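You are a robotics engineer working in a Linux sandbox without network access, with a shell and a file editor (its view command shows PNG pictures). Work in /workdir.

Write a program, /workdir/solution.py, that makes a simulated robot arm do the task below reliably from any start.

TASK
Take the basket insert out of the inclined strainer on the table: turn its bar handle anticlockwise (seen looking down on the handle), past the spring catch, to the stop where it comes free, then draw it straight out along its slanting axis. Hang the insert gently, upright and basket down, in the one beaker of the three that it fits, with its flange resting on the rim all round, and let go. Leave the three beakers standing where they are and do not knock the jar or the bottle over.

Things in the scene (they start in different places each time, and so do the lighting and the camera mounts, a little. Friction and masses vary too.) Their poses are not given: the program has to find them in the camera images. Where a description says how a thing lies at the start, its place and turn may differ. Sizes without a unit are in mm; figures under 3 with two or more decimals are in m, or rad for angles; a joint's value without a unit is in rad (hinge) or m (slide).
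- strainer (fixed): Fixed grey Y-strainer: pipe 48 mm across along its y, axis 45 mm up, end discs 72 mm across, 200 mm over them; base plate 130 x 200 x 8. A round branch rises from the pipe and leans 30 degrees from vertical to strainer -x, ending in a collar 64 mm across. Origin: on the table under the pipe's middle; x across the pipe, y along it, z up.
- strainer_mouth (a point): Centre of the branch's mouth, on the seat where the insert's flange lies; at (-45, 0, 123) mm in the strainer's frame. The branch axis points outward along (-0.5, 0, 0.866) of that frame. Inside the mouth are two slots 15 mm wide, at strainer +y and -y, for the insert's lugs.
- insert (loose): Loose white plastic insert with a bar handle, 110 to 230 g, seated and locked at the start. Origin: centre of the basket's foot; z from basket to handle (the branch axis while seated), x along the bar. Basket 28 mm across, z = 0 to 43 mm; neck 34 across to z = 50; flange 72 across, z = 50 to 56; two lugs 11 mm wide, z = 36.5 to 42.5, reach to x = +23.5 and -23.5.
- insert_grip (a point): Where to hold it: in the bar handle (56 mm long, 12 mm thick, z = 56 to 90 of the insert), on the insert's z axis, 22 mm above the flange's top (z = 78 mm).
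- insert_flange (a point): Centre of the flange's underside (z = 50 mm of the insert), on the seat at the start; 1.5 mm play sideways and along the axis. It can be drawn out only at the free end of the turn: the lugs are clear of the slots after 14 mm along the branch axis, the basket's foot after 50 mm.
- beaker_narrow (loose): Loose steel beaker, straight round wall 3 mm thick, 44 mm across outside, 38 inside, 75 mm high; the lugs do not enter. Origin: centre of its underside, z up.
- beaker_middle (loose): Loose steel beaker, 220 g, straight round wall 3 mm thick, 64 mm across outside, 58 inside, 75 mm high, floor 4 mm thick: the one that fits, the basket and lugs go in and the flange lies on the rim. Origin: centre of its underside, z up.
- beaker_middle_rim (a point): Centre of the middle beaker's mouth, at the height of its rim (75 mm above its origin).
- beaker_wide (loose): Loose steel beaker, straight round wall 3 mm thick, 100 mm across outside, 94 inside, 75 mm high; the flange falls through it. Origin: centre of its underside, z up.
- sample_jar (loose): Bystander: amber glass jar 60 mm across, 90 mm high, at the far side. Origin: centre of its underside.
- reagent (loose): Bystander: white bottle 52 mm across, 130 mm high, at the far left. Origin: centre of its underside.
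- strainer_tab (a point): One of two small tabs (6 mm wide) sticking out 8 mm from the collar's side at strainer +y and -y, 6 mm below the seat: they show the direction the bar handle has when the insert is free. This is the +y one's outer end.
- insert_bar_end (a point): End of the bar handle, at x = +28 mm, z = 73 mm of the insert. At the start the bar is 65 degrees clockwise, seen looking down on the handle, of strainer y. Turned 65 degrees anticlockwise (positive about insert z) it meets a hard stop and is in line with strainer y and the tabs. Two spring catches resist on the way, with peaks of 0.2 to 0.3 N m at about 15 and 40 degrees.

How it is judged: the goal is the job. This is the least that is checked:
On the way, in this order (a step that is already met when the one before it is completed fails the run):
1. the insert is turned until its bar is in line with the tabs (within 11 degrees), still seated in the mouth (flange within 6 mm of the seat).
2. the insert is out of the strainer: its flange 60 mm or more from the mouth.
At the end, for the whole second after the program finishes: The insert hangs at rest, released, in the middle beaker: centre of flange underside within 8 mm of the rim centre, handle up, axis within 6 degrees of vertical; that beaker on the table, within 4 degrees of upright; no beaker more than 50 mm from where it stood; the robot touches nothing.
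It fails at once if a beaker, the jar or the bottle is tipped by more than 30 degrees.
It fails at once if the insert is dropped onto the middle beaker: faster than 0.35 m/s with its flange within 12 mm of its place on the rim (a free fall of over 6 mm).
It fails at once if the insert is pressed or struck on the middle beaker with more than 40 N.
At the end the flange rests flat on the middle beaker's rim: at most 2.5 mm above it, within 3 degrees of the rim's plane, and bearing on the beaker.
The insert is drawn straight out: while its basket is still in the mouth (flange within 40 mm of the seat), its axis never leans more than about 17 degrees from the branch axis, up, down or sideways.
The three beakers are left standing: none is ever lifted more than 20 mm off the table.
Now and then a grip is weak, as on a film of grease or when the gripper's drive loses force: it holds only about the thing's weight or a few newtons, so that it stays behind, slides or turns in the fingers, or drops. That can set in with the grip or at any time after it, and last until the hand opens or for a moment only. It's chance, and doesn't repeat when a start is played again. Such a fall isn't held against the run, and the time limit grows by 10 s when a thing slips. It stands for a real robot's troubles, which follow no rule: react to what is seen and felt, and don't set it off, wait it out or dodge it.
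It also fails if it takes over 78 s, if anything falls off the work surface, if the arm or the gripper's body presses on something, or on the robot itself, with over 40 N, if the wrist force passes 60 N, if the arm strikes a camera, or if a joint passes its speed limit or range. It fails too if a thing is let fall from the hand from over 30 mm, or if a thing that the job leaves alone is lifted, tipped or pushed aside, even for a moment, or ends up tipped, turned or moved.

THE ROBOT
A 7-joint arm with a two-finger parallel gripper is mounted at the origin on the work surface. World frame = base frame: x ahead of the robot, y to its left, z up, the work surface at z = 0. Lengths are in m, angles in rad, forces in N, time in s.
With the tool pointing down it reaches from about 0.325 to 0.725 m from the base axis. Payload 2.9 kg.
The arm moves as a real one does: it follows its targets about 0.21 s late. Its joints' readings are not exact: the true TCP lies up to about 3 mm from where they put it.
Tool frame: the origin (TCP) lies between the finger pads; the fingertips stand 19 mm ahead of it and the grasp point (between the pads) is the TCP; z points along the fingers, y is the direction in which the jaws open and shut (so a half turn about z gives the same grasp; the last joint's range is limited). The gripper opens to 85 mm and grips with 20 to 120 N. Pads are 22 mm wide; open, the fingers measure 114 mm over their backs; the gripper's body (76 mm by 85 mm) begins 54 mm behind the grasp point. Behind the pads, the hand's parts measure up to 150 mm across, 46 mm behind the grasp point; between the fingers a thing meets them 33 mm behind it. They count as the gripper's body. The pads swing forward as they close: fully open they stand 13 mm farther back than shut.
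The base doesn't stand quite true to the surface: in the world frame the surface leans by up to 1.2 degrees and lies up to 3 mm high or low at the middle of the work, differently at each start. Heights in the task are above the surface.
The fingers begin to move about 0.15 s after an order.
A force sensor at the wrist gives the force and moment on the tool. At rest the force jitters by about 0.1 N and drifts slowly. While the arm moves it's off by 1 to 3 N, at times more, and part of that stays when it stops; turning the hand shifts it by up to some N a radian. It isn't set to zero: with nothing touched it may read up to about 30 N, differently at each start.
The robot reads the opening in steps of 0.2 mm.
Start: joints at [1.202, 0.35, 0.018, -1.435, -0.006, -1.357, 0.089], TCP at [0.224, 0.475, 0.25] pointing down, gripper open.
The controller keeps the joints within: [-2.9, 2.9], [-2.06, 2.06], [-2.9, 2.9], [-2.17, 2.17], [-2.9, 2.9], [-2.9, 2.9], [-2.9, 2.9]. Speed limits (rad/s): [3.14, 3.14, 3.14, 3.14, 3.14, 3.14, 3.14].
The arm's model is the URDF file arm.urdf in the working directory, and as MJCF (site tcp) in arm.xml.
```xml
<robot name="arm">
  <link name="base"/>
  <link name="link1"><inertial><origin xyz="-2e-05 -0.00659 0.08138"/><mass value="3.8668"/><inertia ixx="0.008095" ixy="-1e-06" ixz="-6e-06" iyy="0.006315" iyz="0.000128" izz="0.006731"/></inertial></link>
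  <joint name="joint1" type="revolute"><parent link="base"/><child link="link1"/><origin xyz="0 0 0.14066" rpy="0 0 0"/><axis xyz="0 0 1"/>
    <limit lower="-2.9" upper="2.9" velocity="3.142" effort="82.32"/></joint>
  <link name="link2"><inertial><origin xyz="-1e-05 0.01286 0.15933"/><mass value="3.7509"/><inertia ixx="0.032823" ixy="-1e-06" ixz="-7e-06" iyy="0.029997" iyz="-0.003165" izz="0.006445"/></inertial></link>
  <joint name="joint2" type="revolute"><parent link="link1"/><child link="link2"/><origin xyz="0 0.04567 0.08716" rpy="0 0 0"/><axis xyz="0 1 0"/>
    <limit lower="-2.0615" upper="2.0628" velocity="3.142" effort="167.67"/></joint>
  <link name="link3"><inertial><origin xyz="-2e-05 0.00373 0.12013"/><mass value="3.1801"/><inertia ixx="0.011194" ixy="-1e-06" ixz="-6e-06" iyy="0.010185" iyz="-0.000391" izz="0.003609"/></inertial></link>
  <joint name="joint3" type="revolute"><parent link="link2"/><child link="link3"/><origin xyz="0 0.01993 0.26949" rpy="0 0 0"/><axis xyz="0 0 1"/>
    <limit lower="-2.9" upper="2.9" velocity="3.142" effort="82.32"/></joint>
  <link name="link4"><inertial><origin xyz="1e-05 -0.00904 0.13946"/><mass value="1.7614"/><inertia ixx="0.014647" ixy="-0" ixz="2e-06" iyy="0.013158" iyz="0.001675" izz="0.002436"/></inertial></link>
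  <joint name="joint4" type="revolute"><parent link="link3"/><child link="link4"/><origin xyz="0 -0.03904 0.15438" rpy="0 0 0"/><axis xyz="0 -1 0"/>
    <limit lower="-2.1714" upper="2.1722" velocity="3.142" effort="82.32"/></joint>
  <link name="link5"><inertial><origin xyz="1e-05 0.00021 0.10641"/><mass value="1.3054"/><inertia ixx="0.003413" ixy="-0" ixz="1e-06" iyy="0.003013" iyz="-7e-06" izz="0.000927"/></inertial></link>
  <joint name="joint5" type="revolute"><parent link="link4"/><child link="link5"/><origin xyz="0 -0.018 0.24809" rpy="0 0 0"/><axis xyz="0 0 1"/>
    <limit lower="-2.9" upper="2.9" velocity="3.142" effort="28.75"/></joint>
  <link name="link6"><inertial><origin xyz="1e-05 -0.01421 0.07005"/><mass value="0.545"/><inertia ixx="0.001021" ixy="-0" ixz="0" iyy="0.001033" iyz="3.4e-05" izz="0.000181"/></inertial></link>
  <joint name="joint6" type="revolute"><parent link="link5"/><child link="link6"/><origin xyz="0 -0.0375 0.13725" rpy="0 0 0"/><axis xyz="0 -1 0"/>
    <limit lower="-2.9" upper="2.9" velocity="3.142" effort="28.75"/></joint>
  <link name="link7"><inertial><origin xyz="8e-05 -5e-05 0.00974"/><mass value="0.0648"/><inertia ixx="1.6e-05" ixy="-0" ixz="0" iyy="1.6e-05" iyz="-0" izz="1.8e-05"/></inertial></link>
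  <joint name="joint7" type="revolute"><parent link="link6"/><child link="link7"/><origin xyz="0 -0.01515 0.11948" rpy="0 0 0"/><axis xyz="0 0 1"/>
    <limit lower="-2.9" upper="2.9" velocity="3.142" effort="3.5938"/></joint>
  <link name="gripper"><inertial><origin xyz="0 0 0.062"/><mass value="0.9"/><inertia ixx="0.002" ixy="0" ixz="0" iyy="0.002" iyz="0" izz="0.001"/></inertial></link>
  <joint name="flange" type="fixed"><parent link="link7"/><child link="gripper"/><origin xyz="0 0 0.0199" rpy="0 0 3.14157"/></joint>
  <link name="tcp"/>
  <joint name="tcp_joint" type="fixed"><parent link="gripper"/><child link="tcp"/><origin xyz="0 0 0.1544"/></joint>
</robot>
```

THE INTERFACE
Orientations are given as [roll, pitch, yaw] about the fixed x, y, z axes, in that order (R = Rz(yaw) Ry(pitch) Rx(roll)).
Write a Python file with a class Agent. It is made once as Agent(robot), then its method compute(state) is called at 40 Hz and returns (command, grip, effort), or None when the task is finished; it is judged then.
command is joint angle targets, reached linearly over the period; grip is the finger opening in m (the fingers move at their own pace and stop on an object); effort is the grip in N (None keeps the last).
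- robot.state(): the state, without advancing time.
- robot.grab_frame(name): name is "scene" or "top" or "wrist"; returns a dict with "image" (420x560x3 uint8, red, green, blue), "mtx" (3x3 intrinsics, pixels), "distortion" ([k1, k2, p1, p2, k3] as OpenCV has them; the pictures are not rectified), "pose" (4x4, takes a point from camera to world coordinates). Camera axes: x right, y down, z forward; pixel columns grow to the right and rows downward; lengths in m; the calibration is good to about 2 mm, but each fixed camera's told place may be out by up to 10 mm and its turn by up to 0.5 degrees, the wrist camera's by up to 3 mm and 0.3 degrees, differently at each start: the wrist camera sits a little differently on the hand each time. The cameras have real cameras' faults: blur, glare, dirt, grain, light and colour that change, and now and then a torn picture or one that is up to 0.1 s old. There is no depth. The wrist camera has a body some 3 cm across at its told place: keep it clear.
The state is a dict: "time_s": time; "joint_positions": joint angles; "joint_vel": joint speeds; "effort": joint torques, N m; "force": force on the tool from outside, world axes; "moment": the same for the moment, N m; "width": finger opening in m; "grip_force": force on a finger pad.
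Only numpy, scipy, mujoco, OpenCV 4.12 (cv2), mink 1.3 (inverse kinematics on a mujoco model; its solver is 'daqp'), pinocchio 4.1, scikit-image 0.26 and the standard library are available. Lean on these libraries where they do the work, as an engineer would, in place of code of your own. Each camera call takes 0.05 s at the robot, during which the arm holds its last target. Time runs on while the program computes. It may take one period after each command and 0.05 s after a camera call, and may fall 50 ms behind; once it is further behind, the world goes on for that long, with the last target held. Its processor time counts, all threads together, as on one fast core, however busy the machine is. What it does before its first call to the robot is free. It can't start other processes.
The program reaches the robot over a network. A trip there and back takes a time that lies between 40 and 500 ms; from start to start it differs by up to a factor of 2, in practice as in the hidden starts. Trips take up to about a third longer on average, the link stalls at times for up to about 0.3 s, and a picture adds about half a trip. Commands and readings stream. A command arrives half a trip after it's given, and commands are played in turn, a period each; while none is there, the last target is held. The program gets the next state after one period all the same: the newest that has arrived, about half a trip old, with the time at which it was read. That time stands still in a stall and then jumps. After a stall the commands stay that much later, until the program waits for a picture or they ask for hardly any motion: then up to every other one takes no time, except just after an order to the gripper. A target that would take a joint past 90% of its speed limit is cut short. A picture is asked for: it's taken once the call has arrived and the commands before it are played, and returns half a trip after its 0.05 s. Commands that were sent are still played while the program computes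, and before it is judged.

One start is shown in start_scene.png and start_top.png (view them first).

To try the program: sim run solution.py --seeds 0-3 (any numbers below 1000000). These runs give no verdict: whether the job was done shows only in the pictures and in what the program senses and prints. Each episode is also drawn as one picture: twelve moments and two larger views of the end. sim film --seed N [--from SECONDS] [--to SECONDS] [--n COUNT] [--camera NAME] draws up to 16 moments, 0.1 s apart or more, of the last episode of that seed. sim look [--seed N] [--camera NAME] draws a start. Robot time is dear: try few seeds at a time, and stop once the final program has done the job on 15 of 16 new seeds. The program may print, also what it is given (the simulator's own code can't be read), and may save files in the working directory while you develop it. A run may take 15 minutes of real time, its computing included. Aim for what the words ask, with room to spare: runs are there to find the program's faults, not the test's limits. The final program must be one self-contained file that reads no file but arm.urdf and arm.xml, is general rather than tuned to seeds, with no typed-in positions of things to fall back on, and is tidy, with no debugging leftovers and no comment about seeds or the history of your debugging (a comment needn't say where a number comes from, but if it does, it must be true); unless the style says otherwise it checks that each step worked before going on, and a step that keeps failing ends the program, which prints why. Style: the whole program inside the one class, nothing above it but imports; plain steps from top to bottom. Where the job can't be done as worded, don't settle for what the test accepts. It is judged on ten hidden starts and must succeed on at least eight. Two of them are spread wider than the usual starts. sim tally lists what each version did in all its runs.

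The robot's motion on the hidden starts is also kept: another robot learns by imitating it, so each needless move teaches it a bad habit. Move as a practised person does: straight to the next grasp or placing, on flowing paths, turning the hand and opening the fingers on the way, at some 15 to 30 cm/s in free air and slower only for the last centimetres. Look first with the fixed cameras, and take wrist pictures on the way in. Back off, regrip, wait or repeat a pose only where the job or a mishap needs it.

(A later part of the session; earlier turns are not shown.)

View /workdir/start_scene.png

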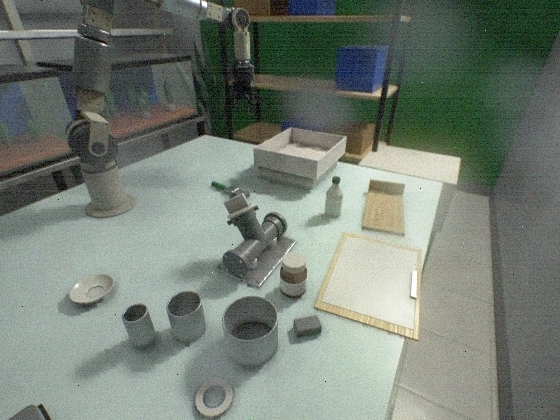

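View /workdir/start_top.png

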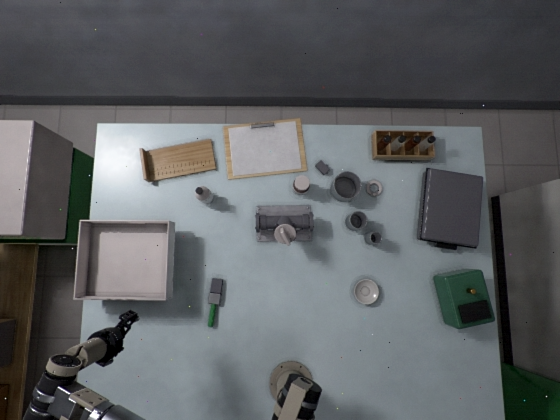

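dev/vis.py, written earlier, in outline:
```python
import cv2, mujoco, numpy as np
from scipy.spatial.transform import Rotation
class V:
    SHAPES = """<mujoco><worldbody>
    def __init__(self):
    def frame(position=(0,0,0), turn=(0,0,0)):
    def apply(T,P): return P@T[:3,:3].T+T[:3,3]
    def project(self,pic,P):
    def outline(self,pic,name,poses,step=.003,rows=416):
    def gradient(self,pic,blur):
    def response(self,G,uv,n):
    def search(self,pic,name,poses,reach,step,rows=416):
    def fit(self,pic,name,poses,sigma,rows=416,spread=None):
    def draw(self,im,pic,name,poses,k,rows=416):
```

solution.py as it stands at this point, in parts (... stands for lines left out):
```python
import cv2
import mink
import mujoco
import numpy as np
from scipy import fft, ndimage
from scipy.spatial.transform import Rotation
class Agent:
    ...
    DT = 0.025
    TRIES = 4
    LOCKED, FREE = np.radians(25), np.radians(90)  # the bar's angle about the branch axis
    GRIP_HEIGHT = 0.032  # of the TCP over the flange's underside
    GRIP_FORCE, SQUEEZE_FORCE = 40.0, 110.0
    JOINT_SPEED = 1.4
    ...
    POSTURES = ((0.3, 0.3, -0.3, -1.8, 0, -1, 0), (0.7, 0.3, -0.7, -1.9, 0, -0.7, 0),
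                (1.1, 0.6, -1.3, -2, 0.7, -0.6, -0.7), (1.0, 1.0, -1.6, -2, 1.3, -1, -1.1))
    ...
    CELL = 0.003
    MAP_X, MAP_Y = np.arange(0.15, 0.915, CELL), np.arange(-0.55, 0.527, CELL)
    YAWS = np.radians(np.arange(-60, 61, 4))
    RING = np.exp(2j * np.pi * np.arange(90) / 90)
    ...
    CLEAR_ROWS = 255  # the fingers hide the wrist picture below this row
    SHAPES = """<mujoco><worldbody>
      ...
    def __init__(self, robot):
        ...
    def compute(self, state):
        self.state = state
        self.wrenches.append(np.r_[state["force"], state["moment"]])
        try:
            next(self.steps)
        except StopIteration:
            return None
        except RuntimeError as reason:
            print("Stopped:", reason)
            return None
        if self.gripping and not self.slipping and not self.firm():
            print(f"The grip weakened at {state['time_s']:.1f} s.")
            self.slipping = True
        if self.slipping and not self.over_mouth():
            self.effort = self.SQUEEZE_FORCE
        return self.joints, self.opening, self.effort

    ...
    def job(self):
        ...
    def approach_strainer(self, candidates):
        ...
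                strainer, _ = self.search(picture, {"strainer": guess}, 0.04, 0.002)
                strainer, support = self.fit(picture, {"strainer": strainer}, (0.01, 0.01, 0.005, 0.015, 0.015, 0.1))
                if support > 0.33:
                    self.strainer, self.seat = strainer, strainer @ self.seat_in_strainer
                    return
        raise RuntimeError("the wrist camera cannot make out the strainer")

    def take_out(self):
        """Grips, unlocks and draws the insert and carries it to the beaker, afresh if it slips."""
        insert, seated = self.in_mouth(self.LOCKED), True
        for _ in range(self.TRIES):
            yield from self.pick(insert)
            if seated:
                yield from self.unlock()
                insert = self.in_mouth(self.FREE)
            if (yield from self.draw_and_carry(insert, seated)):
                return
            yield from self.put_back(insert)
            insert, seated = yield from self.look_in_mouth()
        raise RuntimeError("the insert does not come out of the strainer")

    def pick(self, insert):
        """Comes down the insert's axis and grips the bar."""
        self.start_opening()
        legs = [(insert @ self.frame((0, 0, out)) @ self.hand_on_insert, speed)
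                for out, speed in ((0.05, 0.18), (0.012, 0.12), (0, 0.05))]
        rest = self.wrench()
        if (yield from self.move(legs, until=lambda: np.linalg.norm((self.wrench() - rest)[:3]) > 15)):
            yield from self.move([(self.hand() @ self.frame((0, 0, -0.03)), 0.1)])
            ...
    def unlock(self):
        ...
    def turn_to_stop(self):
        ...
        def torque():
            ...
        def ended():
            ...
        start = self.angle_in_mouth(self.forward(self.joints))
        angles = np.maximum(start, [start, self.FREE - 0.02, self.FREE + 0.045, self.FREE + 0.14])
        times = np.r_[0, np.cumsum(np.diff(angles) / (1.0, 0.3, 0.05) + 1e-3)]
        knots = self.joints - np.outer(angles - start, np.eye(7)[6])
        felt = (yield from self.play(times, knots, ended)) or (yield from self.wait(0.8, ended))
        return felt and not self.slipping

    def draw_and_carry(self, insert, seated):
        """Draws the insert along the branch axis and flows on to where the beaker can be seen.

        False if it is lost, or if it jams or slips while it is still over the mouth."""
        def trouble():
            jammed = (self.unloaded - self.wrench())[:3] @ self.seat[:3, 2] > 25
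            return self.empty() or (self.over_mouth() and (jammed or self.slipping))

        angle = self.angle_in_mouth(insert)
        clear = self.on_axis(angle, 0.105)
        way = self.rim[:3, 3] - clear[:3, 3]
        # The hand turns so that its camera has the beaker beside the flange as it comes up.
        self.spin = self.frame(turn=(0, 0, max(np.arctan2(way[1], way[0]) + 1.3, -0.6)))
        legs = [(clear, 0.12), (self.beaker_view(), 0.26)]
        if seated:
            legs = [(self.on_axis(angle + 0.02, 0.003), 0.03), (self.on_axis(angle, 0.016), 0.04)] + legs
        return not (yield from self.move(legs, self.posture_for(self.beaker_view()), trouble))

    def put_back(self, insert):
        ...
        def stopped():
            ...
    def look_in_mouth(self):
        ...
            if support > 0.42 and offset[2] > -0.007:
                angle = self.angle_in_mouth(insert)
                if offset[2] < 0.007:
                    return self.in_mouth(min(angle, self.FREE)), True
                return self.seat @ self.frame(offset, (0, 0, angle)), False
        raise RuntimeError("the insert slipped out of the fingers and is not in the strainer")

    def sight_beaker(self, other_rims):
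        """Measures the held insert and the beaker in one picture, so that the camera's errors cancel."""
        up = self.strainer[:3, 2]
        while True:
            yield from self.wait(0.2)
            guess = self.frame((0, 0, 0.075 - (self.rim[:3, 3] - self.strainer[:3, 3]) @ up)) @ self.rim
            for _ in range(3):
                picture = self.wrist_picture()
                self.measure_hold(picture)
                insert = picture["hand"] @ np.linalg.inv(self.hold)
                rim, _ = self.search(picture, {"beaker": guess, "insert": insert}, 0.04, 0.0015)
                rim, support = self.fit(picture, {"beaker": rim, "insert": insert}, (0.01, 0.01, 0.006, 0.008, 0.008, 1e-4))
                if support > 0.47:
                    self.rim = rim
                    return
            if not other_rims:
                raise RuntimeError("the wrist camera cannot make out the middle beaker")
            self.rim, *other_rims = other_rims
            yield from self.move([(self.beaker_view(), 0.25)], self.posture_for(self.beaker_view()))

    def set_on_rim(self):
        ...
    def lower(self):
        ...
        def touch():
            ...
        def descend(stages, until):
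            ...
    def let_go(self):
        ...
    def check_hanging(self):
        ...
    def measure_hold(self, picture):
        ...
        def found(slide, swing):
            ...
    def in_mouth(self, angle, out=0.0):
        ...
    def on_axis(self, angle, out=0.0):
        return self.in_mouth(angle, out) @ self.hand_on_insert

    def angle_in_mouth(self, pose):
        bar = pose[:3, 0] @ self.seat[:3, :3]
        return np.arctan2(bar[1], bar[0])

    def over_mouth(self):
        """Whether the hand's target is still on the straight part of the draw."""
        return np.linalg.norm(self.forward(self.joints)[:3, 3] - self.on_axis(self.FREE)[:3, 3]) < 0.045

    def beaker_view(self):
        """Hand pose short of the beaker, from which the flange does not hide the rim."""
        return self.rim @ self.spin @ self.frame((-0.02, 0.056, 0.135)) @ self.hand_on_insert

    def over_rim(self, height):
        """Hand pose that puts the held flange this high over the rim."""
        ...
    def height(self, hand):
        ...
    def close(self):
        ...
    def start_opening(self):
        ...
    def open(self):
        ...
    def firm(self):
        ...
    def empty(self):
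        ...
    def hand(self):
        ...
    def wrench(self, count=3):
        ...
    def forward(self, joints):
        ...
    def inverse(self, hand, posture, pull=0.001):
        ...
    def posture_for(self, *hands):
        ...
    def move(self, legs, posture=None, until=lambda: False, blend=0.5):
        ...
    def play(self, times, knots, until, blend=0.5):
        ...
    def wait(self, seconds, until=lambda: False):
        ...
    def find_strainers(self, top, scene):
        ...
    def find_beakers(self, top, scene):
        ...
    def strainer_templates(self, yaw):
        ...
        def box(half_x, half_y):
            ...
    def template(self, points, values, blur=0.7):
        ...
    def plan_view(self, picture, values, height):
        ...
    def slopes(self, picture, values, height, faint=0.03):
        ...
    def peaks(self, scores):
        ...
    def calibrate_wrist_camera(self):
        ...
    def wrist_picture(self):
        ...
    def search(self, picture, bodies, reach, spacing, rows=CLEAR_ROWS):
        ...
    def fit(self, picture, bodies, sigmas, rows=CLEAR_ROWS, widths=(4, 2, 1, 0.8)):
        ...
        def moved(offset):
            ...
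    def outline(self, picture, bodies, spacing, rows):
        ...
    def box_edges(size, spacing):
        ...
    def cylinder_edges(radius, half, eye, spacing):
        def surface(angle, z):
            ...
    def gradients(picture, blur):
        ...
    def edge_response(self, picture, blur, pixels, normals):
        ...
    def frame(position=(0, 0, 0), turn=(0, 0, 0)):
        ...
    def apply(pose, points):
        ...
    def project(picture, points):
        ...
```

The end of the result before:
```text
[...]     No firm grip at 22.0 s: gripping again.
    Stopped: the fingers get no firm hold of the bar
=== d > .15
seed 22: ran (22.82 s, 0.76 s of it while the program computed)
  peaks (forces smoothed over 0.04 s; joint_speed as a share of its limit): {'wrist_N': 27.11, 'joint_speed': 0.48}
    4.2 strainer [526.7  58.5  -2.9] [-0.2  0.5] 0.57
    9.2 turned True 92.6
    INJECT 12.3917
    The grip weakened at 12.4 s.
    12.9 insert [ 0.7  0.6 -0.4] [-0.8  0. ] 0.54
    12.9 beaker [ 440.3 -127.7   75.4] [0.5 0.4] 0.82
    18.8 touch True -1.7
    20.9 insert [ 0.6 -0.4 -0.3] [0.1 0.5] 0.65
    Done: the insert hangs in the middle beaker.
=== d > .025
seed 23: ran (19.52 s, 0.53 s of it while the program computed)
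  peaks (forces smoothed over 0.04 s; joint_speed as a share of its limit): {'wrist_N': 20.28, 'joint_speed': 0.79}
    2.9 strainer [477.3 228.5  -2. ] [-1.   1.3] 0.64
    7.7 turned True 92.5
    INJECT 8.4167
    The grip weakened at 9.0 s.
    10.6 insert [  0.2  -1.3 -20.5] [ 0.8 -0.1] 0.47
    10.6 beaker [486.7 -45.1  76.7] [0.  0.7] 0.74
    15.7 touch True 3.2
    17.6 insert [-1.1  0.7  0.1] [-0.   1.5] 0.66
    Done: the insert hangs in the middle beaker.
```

```bash
cd /workdir/dev; cat > e5.py <<'E'
import sys,os,pickle,glob,numpy as np;os.chdir('/workdir');sys.path.insert(0,'.');sys.path.insert(0,'dev')
from solution import *
from vis import big
np.set_printoptions(precision=1,suppress=True,linewidth=190)
fs=sorted(glob.glob('data/r_*'),key=os.path.getmtime)[-4:-2];l=[]
if not os.path.exists('data/mouth0.pk'):
    for i,f in enumerate(fs):os.system('cp %s data/mouth%d.pk'%(f,i))
for f,k in[('data/mouth0.pk',-1),('data/mouth1.pk',-1),(glob.glob('data/r_-3.89*')[0],3),('data/drop1.pkl',-1),('data/drop2.pkl',-1),('data/drop3.pkl',-1)]:
    o=pickle.load(open(f,'rb'));W=[x for x in o['fr'] if x[0]=='wrist']
    class R:
        q=[W[0],W[1],W[k]]
        def grab_frame(s,n):s.c=s.q.pop(0);return dict(s.c[1])
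        def state(s):return s.c[2]
    a=Agent(R());a.calibrate_wrist_camera();a.move=a.wait=lambda*k:iter(());a.joints=W[0][2]['joint_positions']
    list(a.approach_strainer(a.find_strainers(o['fr'][0][1],o['fr'][1][1])));pic=a.wrist_picture();print(f)
    for out in(0,.0135,.025,.04):
        G,m=a.search(pic,{'insert':a.in_mouth(a.FREE,out)},.006,.001);T,s=a.fit(pic,{'insert':G},(.003,.003,.005,.03,.03,.1));print('  ',out,round(m,2),(np.linalg.inv(a.seat)@T)[:3,3]*1e3,round(s,2))
    im=big(pic,2)
    for u in a.project(pic,a.outline(pic,{'insert':a.in_mouth(a.FREE)},.004,255)[0]):cv2.circle(im,tuple(np.int32((u+.5)*2)),1,(255,0,0),-1)
    l.append(im[220:620,280:780])
cv2.imwrite('pics/s.png',np.vstack([np.hstack(l[:3]),np.hstack(l[3:])])[...,::-1])
E
python e5.py
```

View /workdir/pics/s.png

```text
data/mouth0.pk
   0 0.46 [-10.4  -3.1   3.8] 0.4
   0.0135 0.49 [-10.1  -1.1  21. ] 0.66
   0.025 0.63 [-10.   -0.6  22.9] 0.53
   0.04 0.63 [-4.5  2.3 40.3] 0.44
data/mouth1.pk
   0 0.44 [-10.4  -2.5  -1.6] 0.41
   0.0135 0.51 [-10.    0.6  22.7] 0.62
   0.025 0.62 [-9.4  1.1 27.4] 0.68
   0.04 0.63 [-4.5  3.4 44.6] 0.48
data/r_-3.89_-6.50.pkl
   0 0.8 [-0.4 -3.9 -0.4] 0.69
   0.0135 0.72 [-0.3 -3.8  0.4] 0.68
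   0.025 0.68 [ 1.2 -1.1 24.4] 0.61
   0.04 0.64 [ 1.6  0.1 33.5] 0.56
data/drop1.pkl
   0 0.38 [ 5.  -0.8 -3.6] 0.26
   0.0135 0.35 [ 0.9 -4.1 13.5] 0.17
   0.025 0.36 [ 2.  -2.1 23.1] 0.17
   0.04 0.37 [-5.1  4.3 42.1] 0.29
data/drop2.pkl
   0 0.38 [ 2.9  5.  -4.7] 0.25
   0.0135 0.38 [-3.1 -1.4 17.5] 0.26
   0.025 0.39 [-4.3  1.9 32.1] 0.3
   0.04 0.42 [-4.4  3.8 42.5] 0.28
data/drop3.pkl
   0 0.37 [-2.8 -3.5  3.8] 0.27
   0.0135 0.4 [-3.5 -2.  12.8] 0.26
   0.025 0.36 [-7.3  2.4 29.2] 0.26
   0.04 0.37 [-6.6  4.1 42.5] 0.28
```

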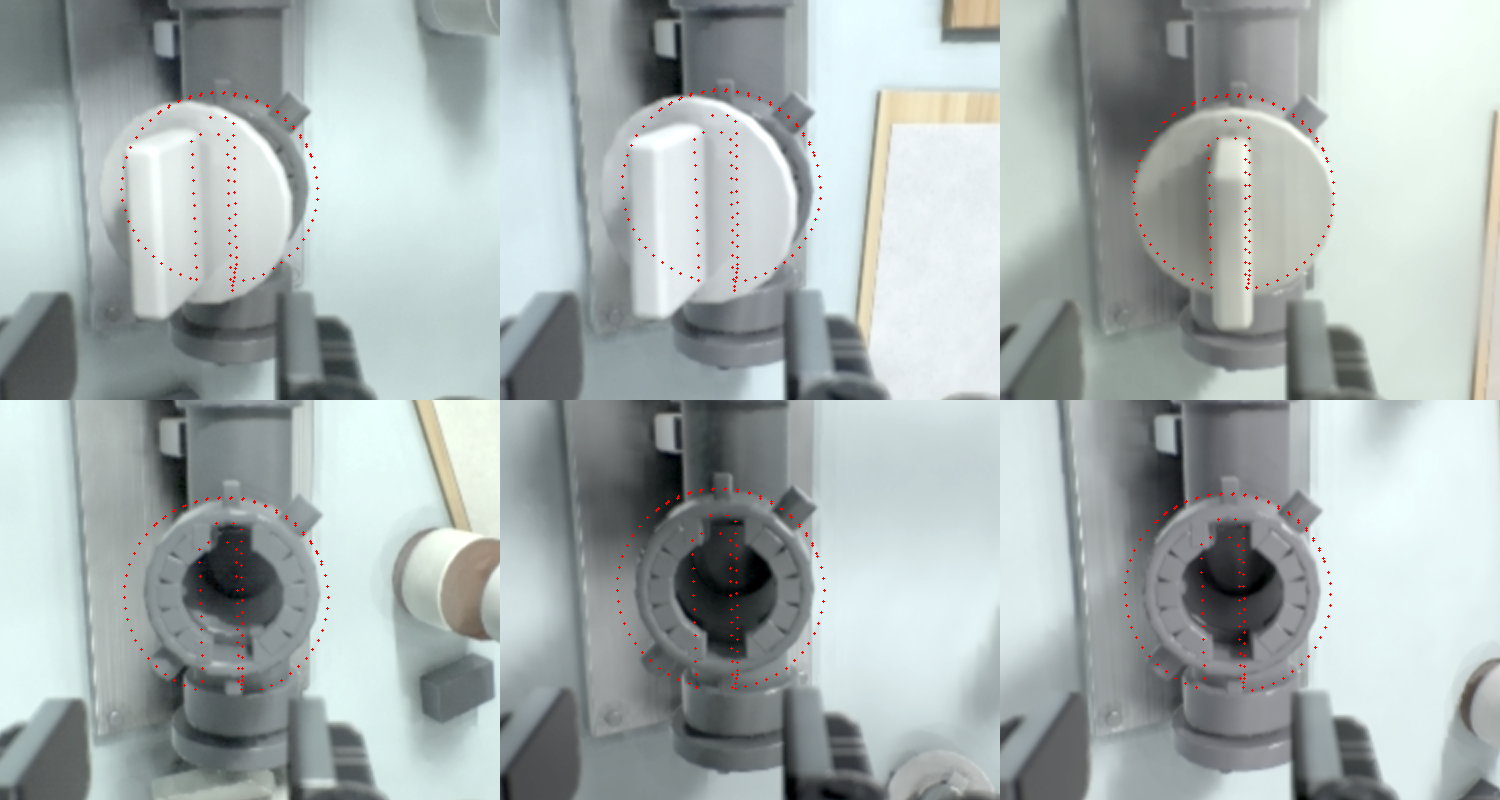

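```bash
cd /workdir; python - <<'E'
s=open('solution.py').read()
def rep(a,b):
    global s
    assert s.count(a)>=1,a
    s=s.replace(a,b)
def between(a,b,new):
    global s
    i=s.index(a);j=s.index(b,i);s=s[:i]+new+s[j:]
between("    def take_out(self):","    def pick(",'''    def take_out(self):
        """Grips, unlocks and draws the insert and carries it to the beaker, afresh if it slips."""
        out = 0.0
        yield from self.pick(self.in_mouth(self.LOCKED))
        for _ in range(self.TRIES):
            if out == 0:
                yield from self.unlock()
            if (yield from self.draw_and_carry(out)):
                return
            if not self.empty():
                yield from self.reseat()
                continue
            insert, out = yield from self.look_in_mouth()
            yield from self.pick(insert)
        raise RuntimeError("the insert does not come out of the strainer")

''')
between("    def draw_and_carry(","    def sight_beaker(",'''    def draw_and_carry(self, out):
        """Draws the insert, now `out` from its seat, along the branch axis and flows on to the beaker.

        False if it is lost, or if the grip weakens while its lugs are still in their slots."""
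        def trouble():
            if (self.unloaded - self.wrench())[:3] @ self.seat[:3, 2] > 25:
                self.start_opening()
                raise RuntimeError("the insert jams in the strainer")
            return self.empty() or (self.slipping and self.in_slots())

        clear = self.on_axis(self.FREE, 0.105)
        way = self.rim[:3, 3] - clear[:3, 3]
        # The hand turns so that its camera has the beaker beside the flange as it comes up.
        self.spin = self.frame(turn=(0, 0, max(np.arctan2(way[1], way[0]) + 1.3, -0.6)))
        legs = [(self.on_axis(self.FREE + 0.02, out + 0.003), 0.03), (self.on_axis(self.FREE, out + 0.016), 0.04),
                (clear, 0.12), (self.beaker_view(), 0.26)]
        return not (yield from self.move(legs, self.posture_for(self.beaker_view()), trouble))

    def reseat(self):
        """Sets the insert back on its seat and takes a fresh hold of it."""
        grasp = [(self.on_axis(self.FREE), 0.01)]
        yield from self.move(grasp, until=lambda: (self.wrench() - self.unloaded)[:3] @ self.seat[:3, 2] > 6)
        yield from self.open()
        yield from self.move(grasp)
        yield from self.close()

    def look_in_mouth(self):
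        """Finds the lost insert, seated or perched askew in the mouth: its pose and how far out it is."""
        self.start_opening()
        yield from self.move([(self.on_axis(self.FREE, 0.11), 0.21)])
        yield from self.wait(0.2)
        rests = ((0, 0), (0.0135, 0), (0.0135, -0.3), (0.0135, 0.3), (0.03, -0.25))
        for _ in range(2):
            picture, fits = self.wrist_picture(), []
            for out, lean in rests:
                guess = self.frame((0, 0, 0.0135), (0, 0, self.FREE))
                guess = self.seat @ self.frame((0, 0, out - 0.0135), (0, lean, 0)) @ guess
                guess, _ = self.search(picture, {"insert": guess}, 0.008, 0.001)
                fits.append(self.fit(picture, {"insert": guess}, (0.003, 0.003, 0.005, 0.06, 0.04, 0.1)))
            insert, support = max(fits, key=lambda entry: entry[1])
            out = self.apply(np.linalg.inv(self.seat), insert[:3, 3])[2]
            if support > 0.45 and out > 0.007:
                return insert, out
            if support > 0.45 and out > -0.007:
                return self.in_mouth(min(self.angle_in_mouth(insert), self.FREE)), 0.0
        raise RuntimeError("the insert slipped out of the fingers and is not in the strainer")

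''')
between("    def over_mouth(self):","    def beaker_view(",'''    def in_slots(self):
        """Whether the hand's target still leaves the insert's lugs inside the mouth."""
        return np.linalg.norm(self.forward(self.joints)[:3, 3] - self.on_axis(self.FREE)[:3, 3]) < 0.011

''')
rep("if self.slipping and not self.over_mouth():","if self.slipping and not self.in_slots():")
rep('''            if (self.unloaded - self.wrench())[:3] @ self.seat[:3, 2] > 25:
                self.start_opening()
''','''            if (self.unloaded - self.wrench())[:3] @ self.seat[:3, 2] > 30:
''')
open('solution.py','w').write(s)
s=open('dev/e5.py').read()
a=s.index("pic=a.wrist_picture();print(f)");b=s.index("    im=big")
s=s[:a]+'''print(f);pic=a.wrist_picture();a.wrist_picture=lambda:pic;of=a.fit
    def fit(*k):
        T,s=of(*k);D=np.linalg.inv(a.seat)@T;print('  ',D[:3,3]*1e3,np.degrees(D[:2,2]),round(s,2));return T,s
    a.fit=fit;g=a.look_in_mouth()
    try:next(g)
    except StopIteration as e:I=e.value[0];print(' ->',e.value[1])
    except RuntimeError:I=a.in_mouth(a.FREE);print(' -> none')
'''+s[b:].replace("{'insert':a.in_mouth(a.FREE)}","{'insert':I}")
open('dev/e5.py','w').write(s)
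E
cd dev; python e5.py | uniq
```

View /workdir/pics/s.png

```text
data/mouth0.pk
   [-10.4  -3.3   2.1] [ 0.8 -0.2] 0.4
   [-10.3  -0.3  25.5] [6.  2.4] 0.74
   [-7.8 -1.7 14.2] [-15.9   0.3] 0.58
   [-4.3  2.4 17.6] [16.2  0.6] 0.41
   [-8.8 -0.1 22.9] [-12.   -0.9] 0.58
 -> 0.025450028921197222
data/mouth1.pk
   [-11.   -1.   10.3] [4.4 1.2] 0.56
   [-9.7  0.6 26.2] [5.1 2.8] 0.73
   [-6.9 -0.1 17. ] [-16.    0.2] 0.62
   [-3.8  3.2 20.1] [15.8  1.5] 0.38
   [-8.2  0.8 25.4] [-11.4   1. ] 0.54
 -> 0.026156402507117427
data/r_-3.89_-6.50.pkl
   [-0.2 -3.7  0. ] [ 3.3 -0.3] 0.78
   [-0.1 -3.5  1. ] [ 3.2 -1.1] 0.78
   [-0.3 -3.5  7.5] [-14.4   2.8] 0.58
   [-0.7 -2.2 16.8] [19.5  5. ] 0.55
   [ 1.6 -1.6 18.9] [-15.5   0.5] 0.45
 -> 0.0
data/drop1.pkl
   [ 5.6 -0.6 -4.7] [-2.2 -0.9] 0.29
   [ 1.  -4.5 12.7] [0.8 0.2] 0.2
   [-2.9  6.1 13.5] [-15.4   1.3] 0.24
   [-0.5 -4.  13.2] [18.7 -2.3] 0.24
   [-4.8  9.4 34.9] [-8.3  1.5] 0.3
   [ 5.6 -0.6 -4.7] [-2.2 -0.9] 0.29
   [ 1.  -4.5 12.7] [0.8 0.2] 0.2
   [-2.9  6.1 13.5] [-15.4   1.3] 0.24
   [-0.5 -4.  13.2] [18.7 -2.3] 0.24
   [-4.8  9.4 34.9] [-8.3  1.5] 0.3
 -> none
data/drop2.pkl
   [ 0.8 -5.  -0. ] [4.3 0.2] 0.31
   [-3.1 -1.4 17.8] [0.7 0.5] 0.27
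   [-0.9 -2.1 10.2] [-19.6   1.7] 0.29
   [12.7 -8.4  6.6] [17.1 -0.5] 0.27
   [-5.   2.2 32.6] [-8.4 -1.2] 0.28
   [ 0.8 -5.  -0. ] [4.3 0.2] 0.31
   [-3.1 -1.4 17.8] [0.7 0.5] 0.27
   [-0.9 -2.1 10.2] [-19.6   1.7] 0.29
   [12.7 -8.4  6.6] [17.1 -0.5] 0.27
   [-5.   2.2 32.6] [-8.4 -1.2] 0.28
 -> none
data/drop3.pkl
   [-3.8 -3.   5. ] [-2.6  0.8] 0.27
   [-3.2 -2.4  8.1] [-2.6  0.7] 0.23
   [-2.6  2.3 12.7] [-17.2   0.7] 0.29
   [-3.1 -2.9 14.3] [17. -3.] 0.27
   [-4.8 -2.3 28.1] [-12.5   1.5] 0.26
   [-3.8 -3.   5. ] [-2.6  0.8] 0.27
   [-3.2 -2.4  8.1] [-2.6  0.7] 0.23
   [-2.6  2.3 12.7] [-17.2   0.7] 0.29
   [-3.1 -2.9 14.3] [17. -3.] 0.27
   [-4.8 -2.3 28.1] [-12.5   1.5] 0.26
 -> none
```

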